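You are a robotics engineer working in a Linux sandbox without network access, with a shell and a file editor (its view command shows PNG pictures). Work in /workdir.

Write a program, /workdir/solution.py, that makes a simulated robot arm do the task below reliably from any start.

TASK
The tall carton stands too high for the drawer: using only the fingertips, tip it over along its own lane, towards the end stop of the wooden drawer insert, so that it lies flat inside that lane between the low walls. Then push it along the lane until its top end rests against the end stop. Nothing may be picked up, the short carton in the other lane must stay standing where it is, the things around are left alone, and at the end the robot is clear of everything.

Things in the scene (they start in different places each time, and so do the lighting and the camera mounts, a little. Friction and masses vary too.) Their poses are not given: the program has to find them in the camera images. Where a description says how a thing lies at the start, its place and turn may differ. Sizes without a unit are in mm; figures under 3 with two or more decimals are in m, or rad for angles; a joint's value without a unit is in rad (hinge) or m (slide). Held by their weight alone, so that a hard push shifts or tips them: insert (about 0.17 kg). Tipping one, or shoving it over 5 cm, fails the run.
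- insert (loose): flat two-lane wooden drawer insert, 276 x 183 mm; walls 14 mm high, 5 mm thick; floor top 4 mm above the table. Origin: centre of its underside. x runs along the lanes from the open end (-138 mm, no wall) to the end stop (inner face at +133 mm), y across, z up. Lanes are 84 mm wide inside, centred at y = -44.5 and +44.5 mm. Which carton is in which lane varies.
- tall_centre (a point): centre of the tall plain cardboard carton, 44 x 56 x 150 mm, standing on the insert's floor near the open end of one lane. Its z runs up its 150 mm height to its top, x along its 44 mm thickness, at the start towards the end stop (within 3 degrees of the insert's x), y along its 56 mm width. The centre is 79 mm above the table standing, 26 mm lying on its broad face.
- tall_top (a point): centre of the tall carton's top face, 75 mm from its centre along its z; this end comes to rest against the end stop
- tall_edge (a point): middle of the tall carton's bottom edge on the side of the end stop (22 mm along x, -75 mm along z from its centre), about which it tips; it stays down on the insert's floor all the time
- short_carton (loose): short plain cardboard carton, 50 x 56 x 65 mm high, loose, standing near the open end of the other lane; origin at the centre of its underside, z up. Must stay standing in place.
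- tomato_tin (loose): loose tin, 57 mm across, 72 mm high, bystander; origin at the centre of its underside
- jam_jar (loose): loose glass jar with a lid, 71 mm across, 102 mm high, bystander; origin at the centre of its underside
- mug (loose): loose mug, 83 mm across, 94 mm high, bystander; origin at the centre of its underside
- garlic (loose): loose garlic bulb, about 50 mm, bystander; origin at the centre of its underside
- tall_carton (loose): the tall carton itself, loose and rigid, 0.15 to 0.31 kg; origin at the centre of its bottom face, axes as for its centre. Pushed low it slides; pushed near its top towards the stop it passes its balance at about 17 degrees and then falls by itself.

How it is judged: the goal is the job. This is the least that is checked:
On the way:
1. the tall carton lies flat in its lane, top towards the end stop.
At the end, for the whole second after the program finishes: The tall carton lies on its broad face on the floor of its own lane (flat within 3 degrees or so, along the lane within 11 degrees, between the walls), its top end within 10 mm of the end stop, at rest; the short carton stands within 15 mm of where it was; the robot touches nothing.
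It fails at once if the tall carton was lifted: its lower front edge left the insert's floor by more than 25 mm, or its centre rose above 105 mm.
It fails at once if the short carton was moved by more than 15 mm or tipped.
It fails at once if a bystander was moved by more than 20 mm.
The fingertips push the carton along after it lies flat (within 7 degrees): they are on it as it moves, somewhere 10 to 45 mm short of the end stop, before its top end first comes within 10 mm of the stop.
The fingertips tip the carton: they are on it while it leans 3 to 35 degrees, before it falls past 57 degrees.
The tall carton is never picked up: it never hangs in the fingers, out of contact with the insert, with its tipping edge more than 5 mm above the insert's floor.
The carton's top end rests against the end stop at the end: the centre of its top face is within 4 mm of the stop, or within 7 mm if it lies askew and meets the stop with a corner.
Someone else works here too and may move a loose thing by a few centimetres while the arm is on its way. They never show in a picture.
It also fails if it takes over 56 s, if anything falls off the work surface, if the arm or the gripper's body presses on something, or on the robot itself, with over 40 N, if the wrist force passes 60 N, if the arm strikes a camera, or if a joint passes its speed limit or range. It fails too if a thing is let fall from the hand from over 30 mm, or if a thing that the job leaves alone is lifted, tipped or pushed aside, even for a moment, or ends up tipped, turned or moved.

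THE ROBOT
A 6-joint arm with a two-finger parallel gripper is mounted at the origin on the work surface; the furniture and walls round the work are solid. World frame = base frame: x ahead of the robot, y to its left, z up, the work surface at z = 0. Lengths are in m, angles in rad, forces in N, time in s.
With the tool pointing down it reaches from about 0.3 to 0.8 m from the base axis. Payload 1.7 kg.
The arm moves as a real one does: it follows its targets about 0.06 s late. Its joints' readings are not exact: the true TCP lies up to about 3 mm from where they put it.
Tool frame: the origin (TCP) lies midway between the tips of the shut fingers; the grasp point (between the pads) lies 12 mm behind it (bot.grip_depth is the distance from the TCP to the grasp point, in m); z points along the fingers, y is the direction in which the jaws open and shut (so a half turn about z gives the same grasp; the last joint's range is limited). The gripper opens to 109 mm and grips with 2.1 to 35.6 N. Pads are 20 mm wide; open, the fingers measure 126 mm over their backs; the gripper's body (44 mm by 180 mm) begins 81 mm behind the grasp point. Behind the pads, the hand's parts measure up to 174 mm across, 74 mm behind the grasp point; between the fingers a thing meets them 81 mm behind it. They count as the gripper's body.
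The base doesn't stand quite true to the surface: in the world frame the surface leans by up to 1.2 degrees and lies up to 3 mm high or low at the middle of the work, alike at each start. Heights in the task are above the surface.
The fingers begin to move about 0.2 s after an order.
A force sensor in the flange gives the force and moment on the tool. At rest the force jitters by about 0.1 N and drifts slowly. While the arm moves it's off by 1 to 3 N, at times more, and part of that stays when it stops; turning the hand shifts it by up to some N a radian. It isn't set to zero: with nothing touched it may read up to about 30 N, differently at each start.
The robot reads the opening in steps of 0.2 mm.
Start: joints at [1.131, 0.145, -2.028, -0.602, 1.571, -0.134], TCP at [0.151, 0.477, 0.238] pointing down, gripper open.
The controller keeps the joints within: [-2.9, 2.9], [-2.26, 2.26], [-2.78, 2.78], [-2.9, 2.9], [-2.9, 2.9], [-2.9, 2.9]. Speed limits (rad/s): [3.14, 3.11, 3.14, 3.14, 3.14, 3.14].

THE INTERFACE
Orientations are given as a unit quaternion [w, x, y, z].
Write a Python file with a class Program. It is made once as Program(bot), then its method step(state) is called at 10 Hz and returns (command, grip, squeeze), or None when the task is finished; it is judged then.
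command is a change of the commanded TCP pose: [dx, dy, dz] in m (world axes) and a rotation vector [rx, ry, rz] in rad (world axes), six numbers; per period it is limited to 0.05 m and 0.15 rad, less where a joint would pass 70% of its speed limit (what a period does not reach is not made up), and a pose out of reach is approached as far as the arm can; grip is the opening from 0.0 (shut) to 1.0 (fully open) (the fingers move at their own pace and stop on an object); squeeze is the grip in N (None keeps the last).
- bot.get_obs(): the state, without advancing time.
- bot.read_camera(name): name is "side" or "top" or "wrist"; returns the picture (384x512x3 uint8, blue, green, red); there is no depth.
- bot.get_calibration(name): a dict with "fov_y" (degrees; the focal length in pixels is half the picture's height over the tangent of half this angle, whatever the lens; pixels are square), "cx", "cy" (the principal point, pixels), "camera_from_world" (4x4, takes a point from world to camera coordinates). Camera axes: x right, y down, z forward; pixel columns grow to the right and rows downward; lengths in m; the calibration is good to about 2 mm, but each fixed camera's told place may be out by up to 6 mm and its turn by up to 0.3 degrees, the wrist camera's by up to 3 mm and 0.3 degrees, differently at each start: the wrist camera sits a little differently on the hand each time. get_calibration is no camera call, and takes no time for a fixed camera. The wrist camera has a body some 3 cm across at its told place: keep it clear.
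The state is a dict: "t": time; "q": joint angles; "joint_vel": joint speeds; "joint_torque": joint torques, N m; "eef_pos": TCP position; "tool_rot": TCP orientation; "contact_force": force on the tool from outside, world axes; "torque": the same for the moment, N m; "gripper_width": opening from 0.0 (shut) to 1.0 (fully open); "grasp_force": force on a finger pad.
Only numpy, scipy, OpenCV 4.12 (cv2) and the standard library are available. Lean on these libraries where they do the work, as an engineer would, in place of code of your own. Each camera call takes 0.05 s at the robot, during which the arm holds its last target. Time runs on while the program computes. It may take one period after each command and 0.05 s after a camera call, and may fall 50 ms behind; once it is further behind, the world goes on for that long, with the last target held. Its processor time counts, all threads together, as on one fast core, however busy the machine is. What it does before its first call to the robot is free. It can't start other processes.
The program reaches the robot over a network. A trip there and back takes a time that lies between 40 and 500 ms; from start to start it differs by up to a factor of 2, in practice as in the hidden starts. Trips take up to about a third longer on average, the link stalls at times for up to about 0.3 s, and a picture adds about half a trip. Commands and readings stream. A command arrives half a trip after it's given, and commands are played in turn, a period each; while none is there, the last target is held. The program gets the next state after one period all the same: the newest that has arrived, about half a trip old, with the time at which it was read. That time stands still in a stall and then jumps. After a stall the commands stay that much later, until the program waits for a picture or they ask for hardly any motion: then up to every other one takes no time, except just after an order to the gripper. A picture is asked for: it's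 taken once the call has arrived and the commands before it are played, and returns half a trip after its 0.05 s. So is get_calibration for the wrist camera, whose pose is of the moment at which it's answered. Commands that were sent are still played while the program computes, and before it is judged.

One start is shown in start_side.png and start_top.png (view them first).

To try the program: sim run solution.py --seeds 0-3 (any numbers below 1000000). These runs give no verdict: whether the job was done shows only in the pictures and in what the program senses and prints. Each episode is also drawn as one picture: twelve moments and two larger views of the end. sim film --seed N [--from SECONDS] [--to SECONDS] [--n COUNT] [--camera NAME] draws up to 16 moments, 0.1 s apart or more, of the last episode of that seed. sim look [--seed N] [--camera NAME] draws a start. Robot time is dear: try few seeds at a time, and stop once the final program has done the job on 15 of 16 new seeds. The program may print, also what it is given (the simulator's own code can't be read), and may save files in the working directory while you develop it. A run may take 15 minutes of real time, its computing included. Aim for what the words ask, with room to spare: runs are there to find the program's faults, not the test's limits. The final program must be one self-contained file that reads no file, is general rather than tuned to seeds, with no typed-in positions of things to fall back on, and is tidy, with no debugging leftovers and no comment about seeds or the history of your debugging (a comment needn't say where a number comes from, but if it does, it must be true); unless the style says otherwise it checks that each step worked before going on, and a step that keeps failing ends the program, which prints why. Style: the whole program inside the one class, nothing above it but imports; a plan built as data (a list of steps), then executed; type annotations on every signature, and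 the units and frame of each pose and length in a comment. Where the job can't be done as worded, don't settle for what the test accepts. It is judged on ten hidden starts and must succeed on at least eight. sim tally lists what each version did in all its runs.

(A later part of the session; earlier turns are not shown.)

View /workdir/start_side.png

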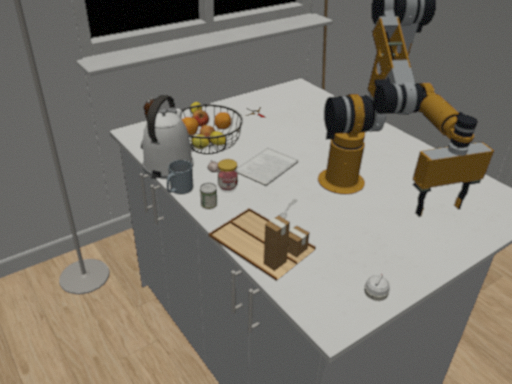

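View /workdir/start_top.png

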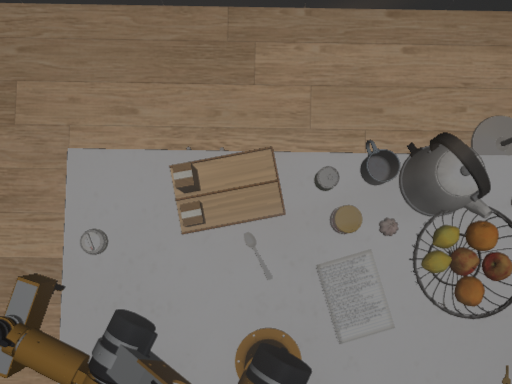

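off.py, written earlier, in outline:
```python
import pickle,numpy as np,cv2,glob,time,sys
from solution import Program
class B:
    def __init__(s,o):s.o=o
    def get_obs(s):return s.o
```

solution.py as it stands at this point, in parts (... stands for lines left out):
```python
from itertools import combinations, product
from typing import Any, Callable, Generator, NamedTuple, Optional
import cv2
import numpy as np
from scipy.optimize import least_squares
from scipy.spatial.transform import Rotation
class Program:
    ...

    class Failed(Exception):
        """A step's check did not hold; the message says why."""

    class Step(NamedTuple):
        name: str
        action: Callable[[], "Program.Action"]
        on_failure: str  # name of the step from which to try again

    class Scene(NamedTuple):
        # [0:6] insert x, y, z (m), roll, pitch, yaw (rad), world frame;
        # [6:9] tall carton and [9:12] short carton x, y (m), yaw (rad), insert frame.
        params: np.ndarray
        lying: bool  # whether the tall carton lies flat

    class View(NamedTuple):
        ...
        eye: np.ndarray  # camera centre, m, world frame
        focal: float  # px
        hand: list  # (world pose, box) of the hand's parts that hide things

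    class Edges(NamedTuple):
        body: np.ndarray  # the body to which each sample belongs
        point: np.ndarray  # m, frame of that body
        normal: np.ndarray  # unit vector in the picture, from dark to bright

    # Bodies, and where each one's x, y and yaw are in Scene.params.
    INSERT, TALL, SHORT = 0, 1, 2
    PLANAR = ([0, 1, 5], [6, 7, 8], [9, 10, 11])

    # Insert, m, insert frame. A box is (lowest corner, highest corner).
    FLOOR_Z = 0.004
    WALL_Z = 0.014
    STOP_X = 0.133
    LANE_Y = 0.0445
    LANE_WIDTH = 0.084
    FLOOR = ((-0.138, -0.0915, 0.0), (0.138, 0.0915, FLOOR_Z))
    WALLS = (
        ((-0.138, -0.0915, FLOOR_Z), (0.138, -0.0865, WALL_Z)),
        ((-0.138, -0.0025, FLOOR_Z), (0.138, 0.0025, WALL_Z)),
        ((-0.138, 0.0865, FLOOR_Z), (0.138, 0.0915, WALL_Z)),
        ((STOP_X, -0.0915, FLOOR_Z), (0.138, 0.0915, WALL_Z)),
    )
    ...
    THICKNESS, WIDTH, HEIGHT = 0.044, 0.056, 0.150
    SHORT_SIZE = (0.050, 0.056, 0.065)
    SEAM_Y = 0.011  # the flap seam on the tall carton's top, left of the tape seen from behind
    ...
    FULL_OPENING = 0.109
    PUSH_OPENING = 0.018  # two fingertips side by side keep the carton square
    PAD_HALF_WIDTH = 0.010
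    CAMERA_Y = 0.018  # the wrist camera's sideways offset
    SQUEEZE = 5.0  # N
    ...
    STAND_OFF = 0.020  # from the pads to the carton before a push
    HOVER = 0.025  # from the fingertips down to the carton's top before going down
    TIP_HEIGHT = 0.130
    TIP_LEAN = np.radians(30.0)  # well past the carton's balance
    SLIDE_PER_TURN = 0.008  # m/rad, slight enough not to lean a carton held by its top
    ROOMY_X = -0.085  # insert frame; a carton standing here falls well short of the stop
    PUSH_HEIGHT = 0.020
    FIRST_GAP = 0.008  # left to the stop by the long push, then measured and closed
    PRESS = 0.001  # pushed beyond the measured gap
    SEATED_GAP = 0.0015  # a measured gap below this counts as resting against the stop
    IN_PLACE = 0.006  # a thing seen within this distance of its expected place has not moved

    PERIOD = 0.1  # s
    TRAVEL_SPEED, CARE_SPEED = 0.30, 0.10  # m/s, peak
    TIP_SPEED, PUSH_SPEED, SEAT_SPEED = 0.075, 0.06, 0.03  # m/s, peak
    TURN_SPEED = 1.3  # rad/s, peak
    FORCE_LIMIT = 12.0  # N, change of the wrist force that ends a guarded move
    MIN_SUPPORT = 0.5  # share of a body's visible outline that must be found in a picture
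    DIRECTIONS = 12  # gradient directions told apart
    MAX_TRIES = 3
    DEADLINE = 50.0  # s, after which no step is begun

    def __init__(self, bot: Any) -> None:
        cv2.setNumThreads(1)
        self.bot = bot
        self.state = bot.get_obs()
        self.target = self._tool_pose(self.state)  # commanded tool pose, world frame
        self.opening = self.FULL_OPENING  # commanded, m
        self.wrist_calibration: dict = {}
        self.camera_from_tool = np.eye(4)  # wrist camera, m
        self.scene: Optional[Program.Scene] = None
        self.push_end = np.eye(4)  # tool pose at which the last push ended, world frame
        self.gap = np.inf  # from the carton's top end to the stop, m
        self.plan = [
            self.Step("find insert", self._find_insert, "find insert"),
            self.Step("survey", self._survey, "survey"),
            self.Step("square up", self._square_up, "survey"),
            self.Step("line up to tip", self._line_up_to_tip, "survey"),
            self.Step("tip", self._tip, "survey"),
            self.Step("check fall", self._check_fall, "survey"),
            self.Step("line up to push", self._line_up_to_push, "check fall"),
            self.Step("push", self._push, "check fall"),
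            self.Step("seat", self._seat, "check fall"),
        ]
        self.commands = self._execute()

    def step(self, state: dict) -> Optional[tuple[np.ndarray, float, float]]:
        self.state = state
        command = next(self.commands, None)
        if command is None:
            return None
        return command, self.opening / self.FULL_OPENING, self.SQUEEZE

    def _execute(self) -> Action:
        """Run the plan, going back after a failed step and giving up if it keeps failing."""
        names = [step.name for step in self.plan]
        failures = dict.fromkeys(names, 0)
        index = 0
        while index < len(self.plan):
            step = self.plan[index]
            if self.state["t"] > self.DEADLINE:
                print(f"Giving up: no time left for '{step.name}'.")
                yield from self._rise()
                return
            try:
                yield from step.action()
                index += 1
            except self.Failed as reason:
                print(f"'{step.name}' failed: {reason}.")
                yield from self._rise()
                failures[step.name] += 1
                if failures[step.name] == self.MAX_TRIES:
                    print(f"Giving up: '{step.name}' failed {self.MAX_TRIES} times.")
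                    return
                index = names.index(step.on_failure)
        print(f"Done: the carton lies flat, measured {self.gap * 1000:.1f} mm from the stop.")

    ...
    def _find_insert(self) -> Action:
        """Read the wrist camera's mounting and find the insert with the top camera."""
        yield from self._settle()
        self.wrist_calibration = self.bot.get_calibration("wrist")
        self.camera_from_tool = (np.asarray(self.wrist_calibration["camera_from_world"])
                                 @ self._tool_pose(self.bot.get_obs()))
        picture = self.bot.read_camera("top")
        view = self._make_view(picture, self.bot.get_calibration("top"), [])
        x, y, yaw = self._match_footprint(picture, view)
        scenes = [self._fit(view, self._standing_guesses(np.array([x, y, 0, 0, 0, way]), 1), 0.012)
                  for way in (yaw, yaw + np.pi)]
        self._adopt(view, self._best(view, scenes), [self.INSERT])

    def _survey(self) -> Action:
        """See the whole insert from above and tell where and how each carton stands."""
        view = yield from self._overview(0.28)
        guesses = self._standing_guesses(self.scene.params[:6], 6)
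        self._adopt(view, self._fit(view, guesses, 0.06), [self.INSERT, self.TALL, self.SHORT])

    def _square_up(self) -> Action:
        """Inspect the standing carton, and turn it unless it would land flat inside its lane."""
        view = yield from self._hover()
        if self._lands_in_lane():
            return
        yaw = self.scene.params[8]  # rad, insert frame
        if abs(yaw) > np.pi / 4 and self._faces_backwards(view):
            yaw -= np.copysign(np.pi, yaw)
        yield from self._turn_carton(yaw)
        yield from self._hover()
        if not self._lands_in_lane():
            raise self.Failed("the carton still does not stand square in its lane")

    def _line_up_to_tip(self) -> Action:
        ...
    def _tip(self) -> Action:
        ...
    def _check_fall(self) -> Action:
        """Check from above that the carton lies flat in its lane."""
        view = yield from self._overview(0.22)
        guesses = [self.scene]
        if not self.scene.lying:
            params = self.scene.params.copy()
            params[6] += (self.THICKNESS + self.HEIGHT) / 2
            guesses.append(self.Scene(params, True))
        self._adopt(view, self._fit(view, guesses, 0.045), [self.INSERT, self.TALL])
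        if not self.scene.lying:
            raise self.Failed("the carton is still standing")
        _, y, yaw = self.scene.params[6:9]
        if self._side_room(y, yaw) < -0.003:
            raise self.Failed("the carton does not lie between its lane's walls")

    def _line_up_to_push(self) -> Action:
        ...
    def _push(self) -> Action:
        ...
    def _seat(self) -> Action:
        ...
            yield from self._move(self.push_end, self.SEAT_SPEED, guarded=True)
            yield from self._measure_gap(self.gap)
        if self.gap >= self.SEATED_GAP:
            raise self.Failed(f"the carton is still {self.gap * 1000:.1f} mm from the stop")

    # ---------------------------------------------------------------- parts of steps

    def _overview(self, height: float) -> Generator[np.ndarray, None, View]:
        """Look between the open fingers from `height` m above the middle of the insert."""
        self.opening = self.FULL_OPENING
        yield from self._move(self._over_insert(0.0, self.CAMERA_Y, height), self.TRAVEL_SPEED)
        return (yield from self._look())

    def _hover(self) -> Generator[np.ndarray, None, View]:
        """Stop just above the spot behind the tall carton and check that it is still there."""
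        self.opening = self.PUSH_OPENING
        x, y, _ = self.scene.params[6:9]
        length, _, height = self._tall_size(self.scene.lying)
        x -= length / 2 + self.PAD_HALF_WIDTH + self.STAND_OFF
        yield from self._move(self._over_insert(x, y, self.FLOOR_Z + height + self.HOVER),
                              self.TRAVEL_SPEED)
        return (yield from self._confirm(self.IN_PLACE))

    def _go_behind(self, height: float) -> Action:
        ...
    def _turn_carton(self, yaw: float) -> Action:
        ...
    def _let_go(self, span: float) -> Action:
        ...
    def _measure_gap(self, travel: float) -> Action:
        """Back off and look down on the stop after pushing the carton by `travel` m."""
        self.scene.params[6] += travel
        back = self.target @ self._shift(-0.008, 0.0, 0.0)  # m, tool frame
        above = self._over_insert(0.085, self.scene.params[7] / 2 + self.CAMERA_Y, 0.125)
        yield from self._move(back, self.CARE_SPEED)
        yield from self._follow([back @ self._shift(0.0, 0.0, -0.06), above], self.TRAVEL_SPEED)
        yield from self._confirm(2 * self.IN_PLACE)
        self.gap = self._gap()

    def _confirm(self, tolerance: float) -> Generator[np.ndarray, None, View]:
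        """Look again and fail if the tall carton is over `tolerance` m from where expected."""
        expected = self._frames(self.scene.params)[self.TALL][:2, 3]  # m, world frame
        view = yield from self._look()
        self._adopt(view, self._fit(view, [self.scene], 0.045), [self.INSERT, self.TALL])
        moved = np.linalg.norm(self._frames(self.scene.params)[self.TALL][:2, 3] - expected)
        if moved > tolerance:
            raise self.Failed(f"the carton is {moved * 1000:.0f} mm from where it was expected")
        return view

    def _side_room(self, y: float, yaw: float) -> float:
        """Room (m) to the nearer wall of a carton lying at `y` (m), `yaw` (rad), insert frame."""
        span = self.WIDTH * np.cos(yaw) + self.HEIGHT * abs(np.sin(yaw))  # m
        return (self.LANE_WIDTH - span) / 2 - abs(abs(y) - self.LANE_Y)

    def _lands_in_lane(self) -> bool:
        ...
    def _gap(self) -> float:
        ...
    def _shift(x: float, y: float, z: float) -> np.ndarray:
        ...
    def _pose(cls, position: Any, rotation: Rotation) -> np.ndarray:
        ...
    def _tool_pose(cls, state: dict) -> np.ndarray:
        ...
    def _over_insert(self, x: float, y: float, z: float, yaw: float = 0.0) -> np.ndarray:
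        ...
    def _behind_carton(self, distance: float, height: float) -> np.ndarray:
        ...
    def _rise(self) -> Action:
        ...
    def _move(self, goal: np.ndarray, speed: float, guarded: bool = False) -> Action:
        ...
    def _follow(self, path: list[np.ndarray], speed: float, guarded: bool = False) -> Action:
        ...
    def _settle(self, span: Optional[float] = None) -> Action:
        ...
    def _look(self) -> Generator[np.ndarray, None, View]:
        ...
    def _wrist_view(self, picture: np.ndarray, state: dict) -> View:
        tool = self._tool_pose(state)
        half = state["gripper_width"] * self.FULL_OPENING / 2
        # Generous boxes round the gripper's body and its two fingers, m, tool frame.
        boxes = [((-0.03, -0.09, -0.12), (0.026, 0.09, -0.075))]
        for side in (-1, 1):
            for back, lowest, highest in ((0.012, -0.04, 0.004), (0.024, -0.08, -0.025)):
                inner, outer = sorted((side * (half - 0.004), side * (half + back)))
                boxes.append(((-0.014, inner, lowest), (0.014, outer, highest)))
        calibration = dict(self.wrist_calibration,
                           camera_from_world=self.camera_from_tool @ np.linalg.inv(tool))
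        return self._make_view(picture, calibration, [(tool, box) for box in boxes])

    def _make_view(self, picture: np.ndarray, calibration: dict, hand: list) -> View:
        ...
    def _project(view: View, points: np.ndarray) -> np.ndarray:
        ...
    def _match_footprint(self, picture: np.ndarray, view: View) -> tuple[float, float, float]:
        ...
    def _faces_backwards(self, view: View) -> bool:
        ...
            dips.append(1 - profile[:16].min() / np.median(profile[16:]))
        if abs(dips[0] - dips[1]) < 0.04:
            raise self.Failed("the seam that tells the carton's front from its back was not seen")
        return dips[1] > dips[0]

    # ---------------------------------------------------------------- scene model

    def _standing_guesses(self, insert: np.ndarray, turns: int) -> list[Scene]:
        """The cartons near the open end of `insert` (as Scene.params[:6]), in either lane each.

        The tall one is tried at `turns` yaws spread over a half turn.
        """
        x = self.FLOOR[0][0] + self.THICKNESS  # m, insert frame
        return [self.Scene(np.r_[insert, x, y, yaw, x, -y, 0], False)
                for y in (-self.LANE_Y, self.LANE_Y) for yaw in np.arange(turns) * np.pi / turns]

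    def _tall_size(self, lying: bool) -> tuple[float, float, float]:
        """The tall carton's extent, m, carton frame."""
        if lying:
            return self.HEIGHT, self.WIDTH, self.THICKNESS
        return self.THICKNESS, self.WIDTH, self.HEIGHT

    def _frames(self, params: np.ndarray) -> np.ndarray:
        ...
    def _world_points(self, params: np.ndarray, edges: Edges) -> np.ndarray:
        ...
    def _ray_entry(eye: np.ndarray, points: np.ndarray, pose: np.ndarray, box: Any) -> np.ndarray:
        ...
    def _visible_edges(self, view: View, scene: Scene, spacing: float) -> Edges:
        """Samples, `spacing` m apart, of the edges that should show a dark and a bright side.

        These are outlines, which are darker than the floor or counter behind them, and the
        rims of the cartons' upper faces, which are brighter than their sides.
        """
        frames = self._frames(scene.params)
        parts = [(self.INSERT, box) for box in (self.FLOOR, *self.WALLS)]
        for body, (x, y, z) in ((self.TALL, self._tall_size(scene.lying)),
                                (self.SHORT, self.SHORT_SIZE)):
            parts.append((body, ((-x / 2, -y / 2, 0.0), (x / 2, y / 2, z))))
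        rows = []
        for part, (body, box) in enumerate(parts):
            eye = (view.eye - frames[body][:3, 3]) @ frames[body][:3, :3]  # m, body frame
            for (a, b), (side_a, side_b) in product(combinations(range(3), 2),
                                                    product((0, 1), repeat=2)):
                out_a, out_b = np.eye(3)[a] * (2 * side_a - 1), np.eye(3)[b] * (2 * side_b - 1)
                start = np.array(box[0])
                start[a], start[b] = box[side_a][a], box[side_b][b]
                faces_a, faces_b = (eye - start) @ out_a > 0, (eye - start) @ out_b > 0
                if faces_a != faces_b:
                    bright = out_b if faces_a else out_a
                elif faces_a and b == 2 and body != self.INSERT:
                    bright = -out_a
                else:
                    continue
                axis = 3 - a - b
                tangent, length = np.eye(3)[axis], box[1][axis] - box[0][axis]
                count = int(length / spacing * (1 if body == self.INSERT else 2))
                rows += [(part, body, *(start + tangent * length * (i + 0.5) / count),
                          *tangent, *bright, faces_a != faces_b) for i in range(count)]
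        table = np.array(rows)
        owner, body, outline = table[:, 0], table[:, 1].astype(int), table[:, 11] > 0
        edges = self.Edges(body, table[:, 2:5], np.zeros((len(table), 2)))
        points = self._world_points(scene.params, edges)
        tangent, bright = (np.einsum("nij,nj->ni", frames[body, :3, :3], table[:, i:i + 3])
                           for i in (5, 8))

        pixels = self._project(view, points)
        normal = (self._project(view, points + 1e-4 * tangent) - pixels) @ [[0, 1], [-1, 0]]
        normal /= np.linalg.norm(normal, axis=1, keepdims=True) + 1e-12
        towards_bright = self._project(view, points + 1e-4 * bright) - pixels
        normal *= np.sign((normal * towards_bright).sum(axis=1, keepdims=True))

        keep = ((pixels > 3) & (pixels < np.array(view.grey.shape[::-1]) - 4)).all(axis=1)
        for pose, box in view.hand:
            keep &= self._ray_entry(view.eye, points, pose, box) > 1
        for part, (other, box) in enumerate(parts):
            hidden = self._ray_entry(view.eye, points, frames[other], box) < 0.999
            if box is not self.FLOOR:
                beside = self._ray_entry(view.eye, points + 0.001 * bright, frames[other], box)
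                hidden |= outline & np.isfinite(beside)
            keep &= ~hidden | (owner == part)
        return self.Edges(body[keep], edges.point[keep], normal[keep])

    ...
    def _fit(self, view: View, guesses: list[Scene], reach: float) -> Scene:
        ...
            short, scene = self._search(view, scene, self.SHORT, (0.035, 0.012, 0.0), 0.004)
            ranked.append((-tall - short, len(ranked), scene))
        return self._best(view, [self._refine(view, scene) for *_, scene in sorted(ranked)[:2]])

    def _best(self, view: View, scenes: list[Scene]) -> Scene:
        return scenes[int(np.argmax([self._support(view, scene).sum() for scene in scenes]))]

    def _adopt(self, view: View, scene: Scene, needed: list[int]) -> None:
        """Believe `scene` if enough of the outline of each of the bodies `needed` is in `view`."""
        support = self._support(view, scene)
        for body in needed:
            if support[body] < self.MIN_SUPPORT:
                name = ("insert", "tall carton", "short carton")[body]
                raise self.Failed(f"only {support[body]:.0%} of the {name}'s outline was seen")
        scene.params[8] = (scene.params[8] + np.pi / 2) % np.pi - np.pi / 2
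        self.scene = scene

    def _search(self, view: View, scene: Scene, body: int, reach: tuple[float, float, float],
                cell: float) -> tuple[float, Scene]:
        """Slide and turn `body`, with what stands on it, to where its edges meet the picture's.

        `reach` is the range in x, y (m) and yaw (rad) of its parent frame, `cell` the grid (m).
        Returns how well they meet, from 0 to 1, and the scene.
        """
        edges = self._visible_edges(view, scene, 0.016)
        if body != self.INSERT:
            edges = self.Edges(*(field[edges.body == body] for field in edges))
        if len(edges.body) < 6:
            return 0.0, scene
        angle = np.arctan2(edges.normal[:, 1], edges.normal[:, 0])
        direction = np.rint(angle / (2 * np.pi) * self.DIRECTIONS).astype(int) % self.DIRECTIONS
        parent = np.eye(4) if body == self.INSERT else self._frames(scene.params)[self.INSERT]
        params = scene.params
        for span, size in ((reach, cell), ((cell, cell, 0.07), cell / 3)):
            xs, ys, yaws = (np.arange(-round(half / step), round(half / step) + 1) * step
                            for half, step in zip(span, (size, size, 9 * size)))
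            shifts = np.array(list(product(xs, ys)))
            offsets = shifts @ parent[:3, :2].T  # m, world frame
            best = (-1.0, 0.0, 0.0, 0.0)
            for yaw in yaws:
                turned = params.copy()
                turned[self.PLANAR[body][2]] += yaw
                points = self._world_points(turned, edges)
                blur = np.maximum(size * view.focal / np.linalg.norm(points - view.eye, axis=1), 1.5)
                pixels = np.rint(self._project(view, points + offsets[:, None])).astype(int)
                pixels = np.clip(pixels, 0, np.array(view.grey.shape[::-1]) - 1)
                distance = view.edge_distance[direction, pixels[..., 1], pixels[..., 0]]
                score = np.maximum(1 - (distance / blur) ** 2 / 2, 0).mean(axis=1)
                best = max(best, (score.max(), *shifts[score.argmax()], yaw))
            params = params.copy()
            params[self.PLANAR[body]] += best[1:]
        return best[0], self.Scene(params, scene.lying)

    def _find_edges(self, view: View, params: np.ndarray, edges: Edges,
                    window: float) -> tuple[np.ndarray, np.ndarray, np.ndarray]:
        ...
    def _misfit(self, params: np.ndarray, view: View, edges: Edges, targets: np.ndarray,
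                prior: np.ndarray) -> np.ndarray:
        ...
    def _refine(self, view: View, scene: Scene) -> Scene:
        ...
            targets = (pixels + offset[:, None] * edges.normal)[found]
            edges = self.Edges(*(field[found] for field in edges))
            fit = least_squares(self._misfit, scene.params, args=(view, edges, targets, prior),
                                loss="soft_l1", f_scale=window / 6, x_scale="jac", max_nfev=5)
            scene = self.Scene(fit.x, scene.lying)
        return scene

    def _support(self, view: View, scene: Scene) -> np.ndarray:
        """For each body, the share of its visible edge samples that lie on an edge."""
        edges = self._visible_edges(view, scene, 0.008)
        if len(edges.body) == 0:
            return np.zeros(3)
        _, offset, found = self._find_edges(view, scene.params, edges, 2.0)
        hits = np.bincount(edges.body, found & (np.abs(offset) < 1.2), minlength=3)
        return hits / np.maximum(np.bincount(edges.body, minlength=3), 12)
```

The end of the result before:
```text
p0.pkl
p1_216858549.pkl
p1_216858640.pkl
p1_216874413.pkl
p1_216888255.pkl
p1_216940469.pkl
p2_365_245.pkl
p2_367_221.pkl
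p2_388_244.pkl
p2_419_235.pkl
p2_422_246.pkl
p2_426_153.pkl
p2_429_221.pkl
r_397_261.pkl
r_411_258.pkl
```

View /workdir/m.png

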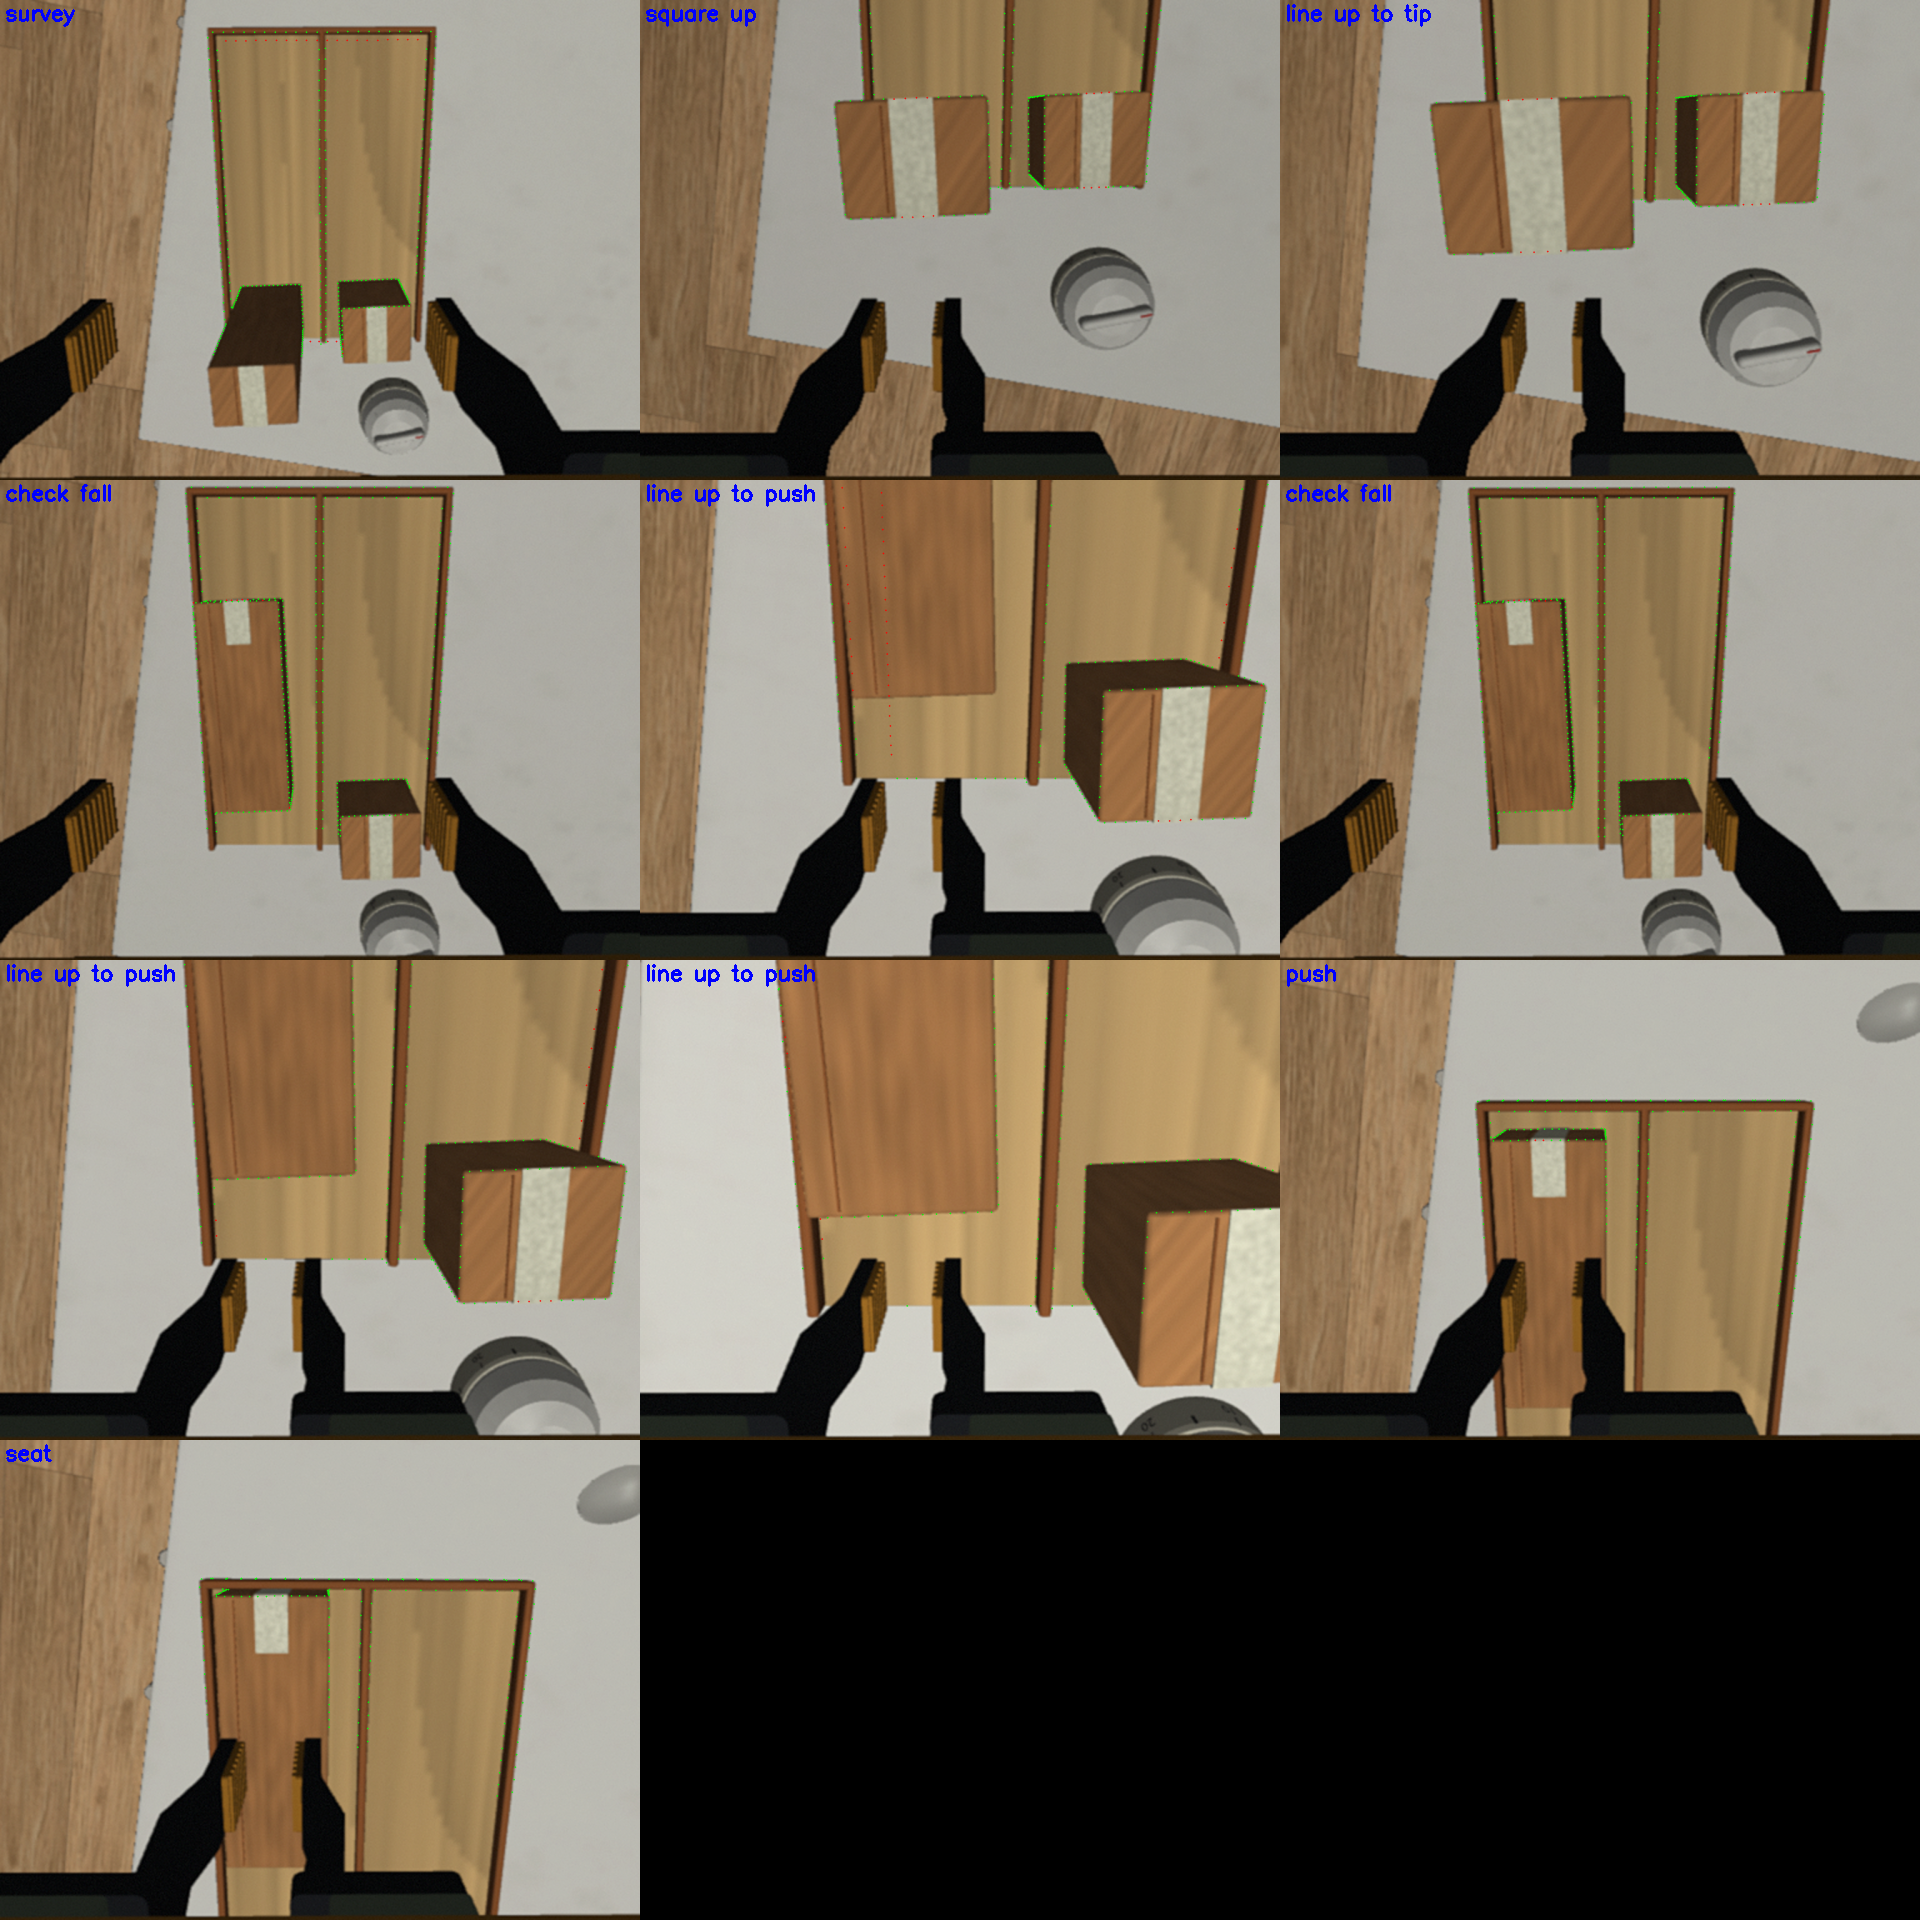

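```bash
cd /workdir; python3 - <<'E'
s=open('solution.py').read()
def rep(a,b):
    global s
    assert a in s,a
    s=s.replace(a,b)
def between(a,b,new):
    global s
    i=s.index(a);j=s.index(b,i) if b else len(s)
    s=s[:i]+new+s[j:]
rep('''        on_failure: str  # name of the step from which to try again
''','''        on_failure: str = "survey"  # the step from which to try again
        standing_only: bool = False  # skipped once the tall carton lies flat
''')
between('        self.plan = [','        self.commands','''        self.plan = [
            self.Step("find insert", self._find_insert, on_failure="find insert"),
            self.Step("survey", self._survey),
            self.Step("square up", self._square_up, standing_only=True),
            self.Step("line up to tip", self._line_up_to_tip, standing_only=True),
            self.Step("tip", self._tip, standing_only=True),
            self.Step("check fall", self._check_fall),
            self.Step("line up to push", self._line_up_to_push),
            self.Step("push", self._push),
            self.Step("seat", self._seat),
        ]
''')
rep('''                yield from step.action()
''','''                if not (step.standing_only and self.scene.lying):
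                    yield from step.action()
''')
between('        scenes = [self._fit(view, self._standing','    def _square_up','''        scenes = [self._locate(view, np.array([x, y, 0, 0, 0, way]), 0.012, turns=2)
                  for way in (yaw, yaw + np.pi)]
        self._adopt(view, self._best(view, scenes), [self.INSERT])

    def _survey(self) -> Action:
        """See the whole insert between the open fingers and tell where and how each carton is."""
        self.opening = self.FULL_OPENING
        yield from self._move(self._over_insert(0.0, self.CAMERA_Y, 0.27), self.TRAVEL_SPEED)
        view = yield from self._look()
        self._adopt(view, self._locate(view, self.scene.params[:6], 0.06, turns=6),
                    [self.INSERT, self.TALL, self.SHORT])

''')
between('        view = yield from self._overview(0.22)','        if not self.scene.lying:\n            raise','        yield from self._survey()\n')
between('    def _overview','    def _hover','')
rep('self._over_insert(0.085, self.scene.params[7] / 2 + self.CAMERA_Y, 0.125)','self._over_insert(0.08, self.scene.params[7] + 0.05, 0.16)')
rep('''"""Back off and look down on the stop after pushing the carton by `travel` m."""''','''"""After a push of `travel` m, look down on the stop with the fingers beside the carton."""''')
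between('        """Look again and fail','    def _side_room','''        """Look again and fail unless insert and carton are within `tolerance` m of expected."""
        view = yield from self._look()
        scene = self._track(view, self.scene, tolerance)
        shift = (self._frames(scene.params) - self._frames(self.scene.params))[:, :2, 3]
        moved = np.linalg.norm(shift[[self.INSERT, self.TALL]], axis=1).max()  # m, world frame
        if moved > tolerance:
            raise self.Failed("the insert or the carton is not where it was expected")
        self._adopt(view, scene, [self.INSERT, self.TALL])
        return view

''')
rep("((-0.03, -0.09, -0.12), (0.026, 0.09, -0.075))","((-0.03, -0.09, -0.12), (0.022, 0.09, -0.085))")
between('    def _standing_guesses','    def _tall_size','')
between('    def _fit(','    def _adopt','''    def _locate(self, view: View, insert: np.ndarray, reach: float, turns: int) -> Scene:
        """Find the insert within `reach` m of `insert` (as Scene.params[:6]), then the cartons.

        The tall carton is tried in either lane, lying and standing at `turns` different yaws.
        """
        open_end = self.FLOOR[0][0] + self.THICKNESS  # m, insert frame
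        ways = [(open_end, yaw, False) for yaw in np.arange(turns) * np.pi / turns]
        ways += [(x, 0.0, True) for x in (-0.025, 0.035)]
        guesses = [self.Scene(np.r_[insert, x, y, yaw, open_end, -y, 0.0], lying)
                   for y in (-self.LANE_Y, self.LANE_Y) for x, yaw, lying in ways]
        _, found = self._search(view, guesses[0], self.INSERT, (reach, reach, 3 * reach), 0.006)
        ranked = []
        for scene in guesses:
            scene.params[:6] = found.params[:6]
            tall, scene = self._search(view, scene, self.TALL, (0.05, 0.016, 0.2), 0.004)
            short, scene = self._search(view, scene, self.SHORT, (0.05, 0.012, 0.0), 0.004)
            ranked.append((-tall - short, len(ranked), scene))
        return self._best(view, [self._refine(view, scene) for *_, scene in sorted(ranked)[:3]])

    def _track(self, view: View, scene: Scene, reach: float) -> Scene:
        """Fit a `scene` whose tall carton is known to within `reach` m."""
        nearest = self._refine(view, scene)
        _, searched = self._search(view, nearest, self.TALL, (reach, reach, 0.07), 0.003)
        return self._best(view, [nearest, self._refine(view, searched)])

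    def _best(self, view: View, scenes: list[Scene]) -> Scene:
        return scenes[int(np.argmax([self._support(view, scene).sum() for scene in scenes]))]

''')
rep('''        if body != self.INSERT:
            edges = self.Edges(*(field[edges.body == body] for field in edges))
''','''        edges = self.Edges(*(field[edges.body == body] for field in edges))
''')
rep("Slide and turn `body`, with what stands on it, to where","Slide and turn `body` to where")
rep('''        normal: np.ndarray  # unit vector in the picture, from dark to bright
''','''        normal: np.ndarray  # unit vector in the picture, from dark to bright
        axis: np.ndarray  # the body axis along which the edge runs
''')
rep("edges = self.Edges(body, table[:, 2:5], np.zeros((len(table), 2)))","edges = self.Edges(body, table[:, 2:5], np.zeros((len(table), 2)),\n                           table[:, 5:8].argmax(axis=1))")
rep("return self.Edges(body[keep], edges.point[keep], normal[keep])","return self.Edges(*(field[keep] for field in edges._replace(normal=normal)))")
between('    def _support',None,'''    def _support(self, view: View, scene: Scene) -> np.ndarray:
        """For each body, the share of its visible edge samples that lie on an edge.

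        A carton gets the lower of the shares along and across it, since its long edges alone
        would still match if it had slid along the lane.
        """
        edges = self._visible_edges(view, scene, 0.008)
        if len(edges.body) == 0:
            return np.zeros(3)
        _, offset, found = self._find_edges(view, scene.params, edges, 2.0)
        group = 3 * edges.body + np.where(edges.body == self.INSERT, 0, edges.axis)
        hits = np.bincount(group, found & (np.abs(offset) < 1.2), minlength=9)
        shares = (hits / np.maximum(np.bincount(group, minlength=9), 6)).reshape(3, 3)
        return np.r_[shares[self.INSERT, 0], shares[1:, :2].min(axis=1)]
''')
rep("MIN_SUPPORT = 0.5","MIN_SUPPORT = 0.45")
open('solution.py','w').write(s)
E
cat > reg.py <<'E'
from off import *
from multiprocessing import Pool
def mk(o,cal,X):
    P=Program(B(o));P.wrist_calibration=cal;P.camera_from_tool=X;return P
def fmt(p):return ' '.join('%6.1f'%v for v in p*SC)
def one(f):
    rng=np.random.default_rng(0);out=[f]
    log,tr,X=pickle.load(open(f,'rb'))
    for k,(im,cal,o,name,p,ly,prev) in enumerate(log):
        P=mk(o,cal,X);t=time.process_time()
        if name=='find insert':
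            v=P._make_view(im,cal,[]);x,y,yaw=P._match_footprint(im,v)
            sc=P._best(v,[P._locate(v,np.array([x,y,0,0,0,w]),0.012,2) for w in (yaw,yaw+np.pi)]);ex=''
            t=time.process_time()-t
        else:
            v=P._wrist_view(im,o)
            if name in('survey','check fall'):
                sc=P._locate(v,prev[0][:6],0.06,6);t=time.process_time()-t;e=[]
                for i in range(2):
                    q=prev[0][:6]+np.r_[rng.uniform(-.04,.04,2),0,0,0,rng.uniform(-.12,.12)]
                    r=P._locate(v,q,0.06,6);e.append(np.abs((r.params-sc.params)[[0,1,6,7]]).max()*1e3)
                ex='perturbed err %s'%np.round(e,1)
            else:
                pr=prev[0].copy();tol=.012 if name in('push','seat') else .006
                sc=P._track(v,P.Scene(pr,prev[1]),tol);t=time.process_time()-t;acc=[]
                for i in range(6):
                    q=sc.params.copy();a=rng.uniform(0,6.28) if i>3 else q[5]+np.pi*i;d=rng.uniform(.018,.04)
                    if i in(2,3):q[6]+=d*(-1)**i
                    else:q[:2]+=d*np.array([np.cos(a),np.sin(a)])
                    r=P._track(v,P.Scene(q,prev[1]),tol);m=np.linalg.norm((P._frames(r.params)-P._frames(q))[:2,:2,3],axis=1).max()
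                    su=P._support(v,r)
                    if m<tol and su[:2].min()>=P.MIN_SUPPORT:acc.append((i,su))
                ex='FALSE ACCEPT %s'%acc if acc else ''
        out.append('%.1fs %-15s %s %s %s %s'%(t,name,fmt(sc.params),'SL'[sc.lying],(P._support(v,sc)*100).astype(int),ex))
    return '\n'.join(out)
if __name__=='__main__':
    for r in Pool(4).imap(one,sys.argv[1:] or sorted(glob.glob('data/r_*'))):print(r)
E
export OMP_NUM_THREADS=1 OPENBLAS_NUM_THREADS=1; python3 reg.py
python3 - <<'E'
from off import *
for i,(im,cal,o,X,p) in enumerate(pickle.load(open('keep.pkl','rb'))):
    P=Program(B(o));P.wrist_calibration=cal;P.camera_from_tool=X;v=P._wrist_view(im,o)
    sc=P._track(v,P.Scene(p+.001,False),.006) if i%2 else P._locate(v,p[:6]+[.02,-.03,.006,0,0,.05],.06,6)
    print(((sc.params-p)*SC).round(1),sc.lying,P._support(v,sc))
E
```

```text
data/r_397_261.pkl
4.7s find insert      397.8  261.8   -2.2   -0.3    1.1  281.3  -82.1   48.8   90.9  -98.0  -45.1    0.5 S [100  95  80] 
3.0s survey           405.9  258.5    0.1    0.3    1.0  281.4  -82.3   49.1   91.0  -98.6  -45.0    0.4 S [100  95  69] perturbed err [0. 0.]
0.8s square up        405.2  259.3    0.6    0.3    0.7  281.4  -80.2   48.6  -88.2  -97.4  -45.5    0.2 S [98 85 95] FALSE ACCEPT [(4, array([0.91, 0.52, 0.02]))]
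0.7s square up        401.6  258.5   -0.4    0.1    0.9  281.4  -81.4   48.0  -87.5  -97.4  -45.5    0.2 S [ 99 100   0] 
0.6s square up        405.3  259.2    0.5    0.3    0.7  281.4  -86.8   43.6   -0.4  -97.4  -45.6    0.4 S [100  83  75] 
0.6s line up to tip   404.7  259.0   -0.4    0.2    0.6  281.5  -86.3   43.8   -0.2  -97.3  -45.5    0.3 S [100  70  97] 
3.0s check fall       405.8  257.9    0.5    0.2    1.2  281.3    7.2   45.5   -0.3  -98.7  -45.6    0.1 L [100  85  83] perturbed err [3.7 0. ]
0.7s line up to push  404.8  258.0   -0.7    0.3    0.9  281.2    7.7   45.3   -0.4  -98.1  -45.7    0.3 L [ 97 100  88] 
0.7s line up to push  404.5  257.3   -0.8   -0.1    1.1  281.2    7.3   45.0   -0.3  -98.5  -45.8    0.2 L [ 96 100 100] 
0.7s push             405.7  257.0    0.4    0.1    1.0  281.2   47.4   45.4    0.4  -98.2  -45.7   -0.0 L [100  89   0] FALSE ACCEPT [(0, array([0.48, 0.82, 0.  ])), (2, array([1.  , 0.82, 0.  ]))]
0.7s seat             406.0  255.6    0.6    0.2    1.1  281.0   57.6   45.4    0.4  -98.2  -45.7   -0.0 L [100  85   0] 
data/r_411_258.pkl
4.7s find insert      411.8  258.5   -1.9   -0.1    0.8  280.7 -105.9   47.8    1.1 -104.6  -42.6    1.8 S [100  93  88] 
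3.0s survey           409.4  261.9    0.6    0.5    0.9  281.0 -106.1   47.7    1.4 -104.7  -42.7    2.1 S [100 100  80] perturbed err [0. 0.]
0.7s square up        407.9  262.5   -0.3    0.4    1.0  281.0 -104.6   47.2    2.1 -103.2  -43.1    2.3 S [100  70  68] 
0.7s line up to tip   407.6  262.1   -0.4    0.4    0.8  281.0 -104.3   47.3    2.1 -103.3  -43.0    2.4 S [100  70  69] 
2.9s check fall       408.7  262.1    0.9    0.5    0.8  281.0  -11.9   52.4    2.1 -104.3  -42.9    1.7 L [100  85  74] perturbed err [0. 0.]
0.6s line up to push  407.2  261.9   -0.9    0.3    0.8  280.9  -11.7   52.0    2.1 -103.6  -43.3    2.2 L [ 86 100  88] FALSE ACCEPT [(1, array([0.77, 0.67, 0.  ]))]
2.7s check fall       408.8  261.8    1.0    0.5    0.8  281.0  -11.9   52.4    2.1 -104.4  -42.8    1.6 L [100  80  73] perturbed err [0. 0.]
0.6s line up to push  407.2  262.2   -0.6    0.4    0.8  280.9  -11.3   52.1    2.2 -103.2  -43.3    2.2 L [ 84 100  88] FALSE ACCEPT [(3, array([0.86, 0.5 , 0.88]))]
0.7s line up to push  406.8  261.5   -0.6    0.2    0.9  280.9  -11.7   52.1    2.2 -103.8  -43.3    2.2 L [ 96  82 100] 
0.6s push             408.5  260.9    0.3    0.2    0.9  281.0   47.2   48.8    0.6 -103.9  -43.2    2.2 L [100  92   0] 
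0.7s seat             408.7  259.8    0.4    0.2    0.9  280.7   57.6   48.9    0.6 -103.9  -43.2    2.2 L [100 100   0] 
[ 0.  -0.  -0.2 -0.1 -0.  -0.  -0.1  0.   0.1  0.  -0.1  0.1] False [1.   0.93 0.89]
[ 0.   0.1 -0.  -0.  -0.   0.   0.1 -0.  -0.1  0.1 -0.   0. ] False [0.94 0.9  0.88]
[-0.   0.  -0.   0.2  0.3  0.   0.4 -0.  -0.8  0.   0.3 -0. ] False [1.   0.94 1.  ]
[-0.   0.  -0.1  0.   0.   0.   0.   0.   0.1  0.   0.   0. ] False [1.   0.96 0.92]
[-0.  -0.  -0.1  0.5  0.3  0.  -0.1 -0.  -0.2  0.3  0.2  0.4] False [1.   1.   0.89]
[-0.   0.2 -0.   0.   0.  -0.   0.2  0.   0.   0.2  0.   0. ] False [1.   0.88 0.96]
[ 0.   0.   0.2  0.   0.2 -0.   0.5 -0.1  0.6  0.2 -0.1  0.1] False [1. 1. 1.]
[-0.   0.1 -0.1  0.   0.  -0.   0.1  0.   0.1  0.1  0.   0. ] False [0.98 0.83 0.97]
[ -3.8 -20.7  -0.2   0.    0.   -0.  -21.   -0.    0.  -21.    0.    0. ] False [0.97 0.89 0.9 ]
[-0.  -0.  -0.   0.  -0.  -0.   0.   0.  -0.  -0.   0.1 -0. ] False [0.99 0.56 0.71]
[  1.1 -12.6  -0.6   0.    0.    0.  -12.7   0.1  -0.1 -12.8   0.1   0. ] False [0.86 0.64 0.92]
[-0.  0.  0.  0.  0.  0.  0.  0.  0.  0.  0. -0.] False [1.   0.76 0.88]
[-0.   0.   0.   0.   0.  -0.   0.   0.  -0.2  0.2  0.1  0.1] False [1.   1.   0.81]
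[-0.  0.  0. -0. -0.  0.  0.  0.  0.  0.  0.  0.] False [0.97 0.86 0.95]
[ 0.7 -7.5 -0.1 -0.1  0.   0.  -7.6  0.1 -0.  -7.5 -0.   0.1] False [0.8  0.91 0.67]
[-0.  -0.   0.  -0.   0.  -0.  -0.1 -0.   0.  -0.  -0.   0. ] False [1.   0.76 0.68]
[  1.8 -20.3  -0.7   0.1   0.   -0.  -20.4   0.1   0.1 -20.4  -0.    0. ] False [0.83 0.95 0.78]
[ 0.  -0.1 -0.1 -0.   0.   0.  -0.2 -0.1  0.  -0.2  0.   0. ] False [1.   0.8  0.96]
[ 0.4 -6.3 -0.4 -0.   0.  -0.  -6.3 -0.  -0.  -6.5 -0.   0.1] False [0.79 0.82 0.72]
[ 0.  0. -0. -0. -0.  0.  0. -0.  0.  0.  0.  0.] False [1.   0.66 0.93]
[ 0.   0.   0.   0.5  0.  -0.  -0.2 -0.  -0.7  0.2  0.2 -0.1] False [1.   0.95 0.75]
[ 0.  -0.   0.   0.  -0.   0.   0.   0.1  0.   0.   0.   0. ] False [0.98 0.88 0.85]
[-0.  -0.  -0.3  0.   0.   0.  -0.1  0.1  0.1 -0.2  0.  -0. ] False [1.   0.86 0.88]
[ 0.  -0.   0.1 -0.1 -0.1  0.   0.2 -0.2 -0.   0.  -0.  -0. ] False [0.99 0.64 0.88]
```

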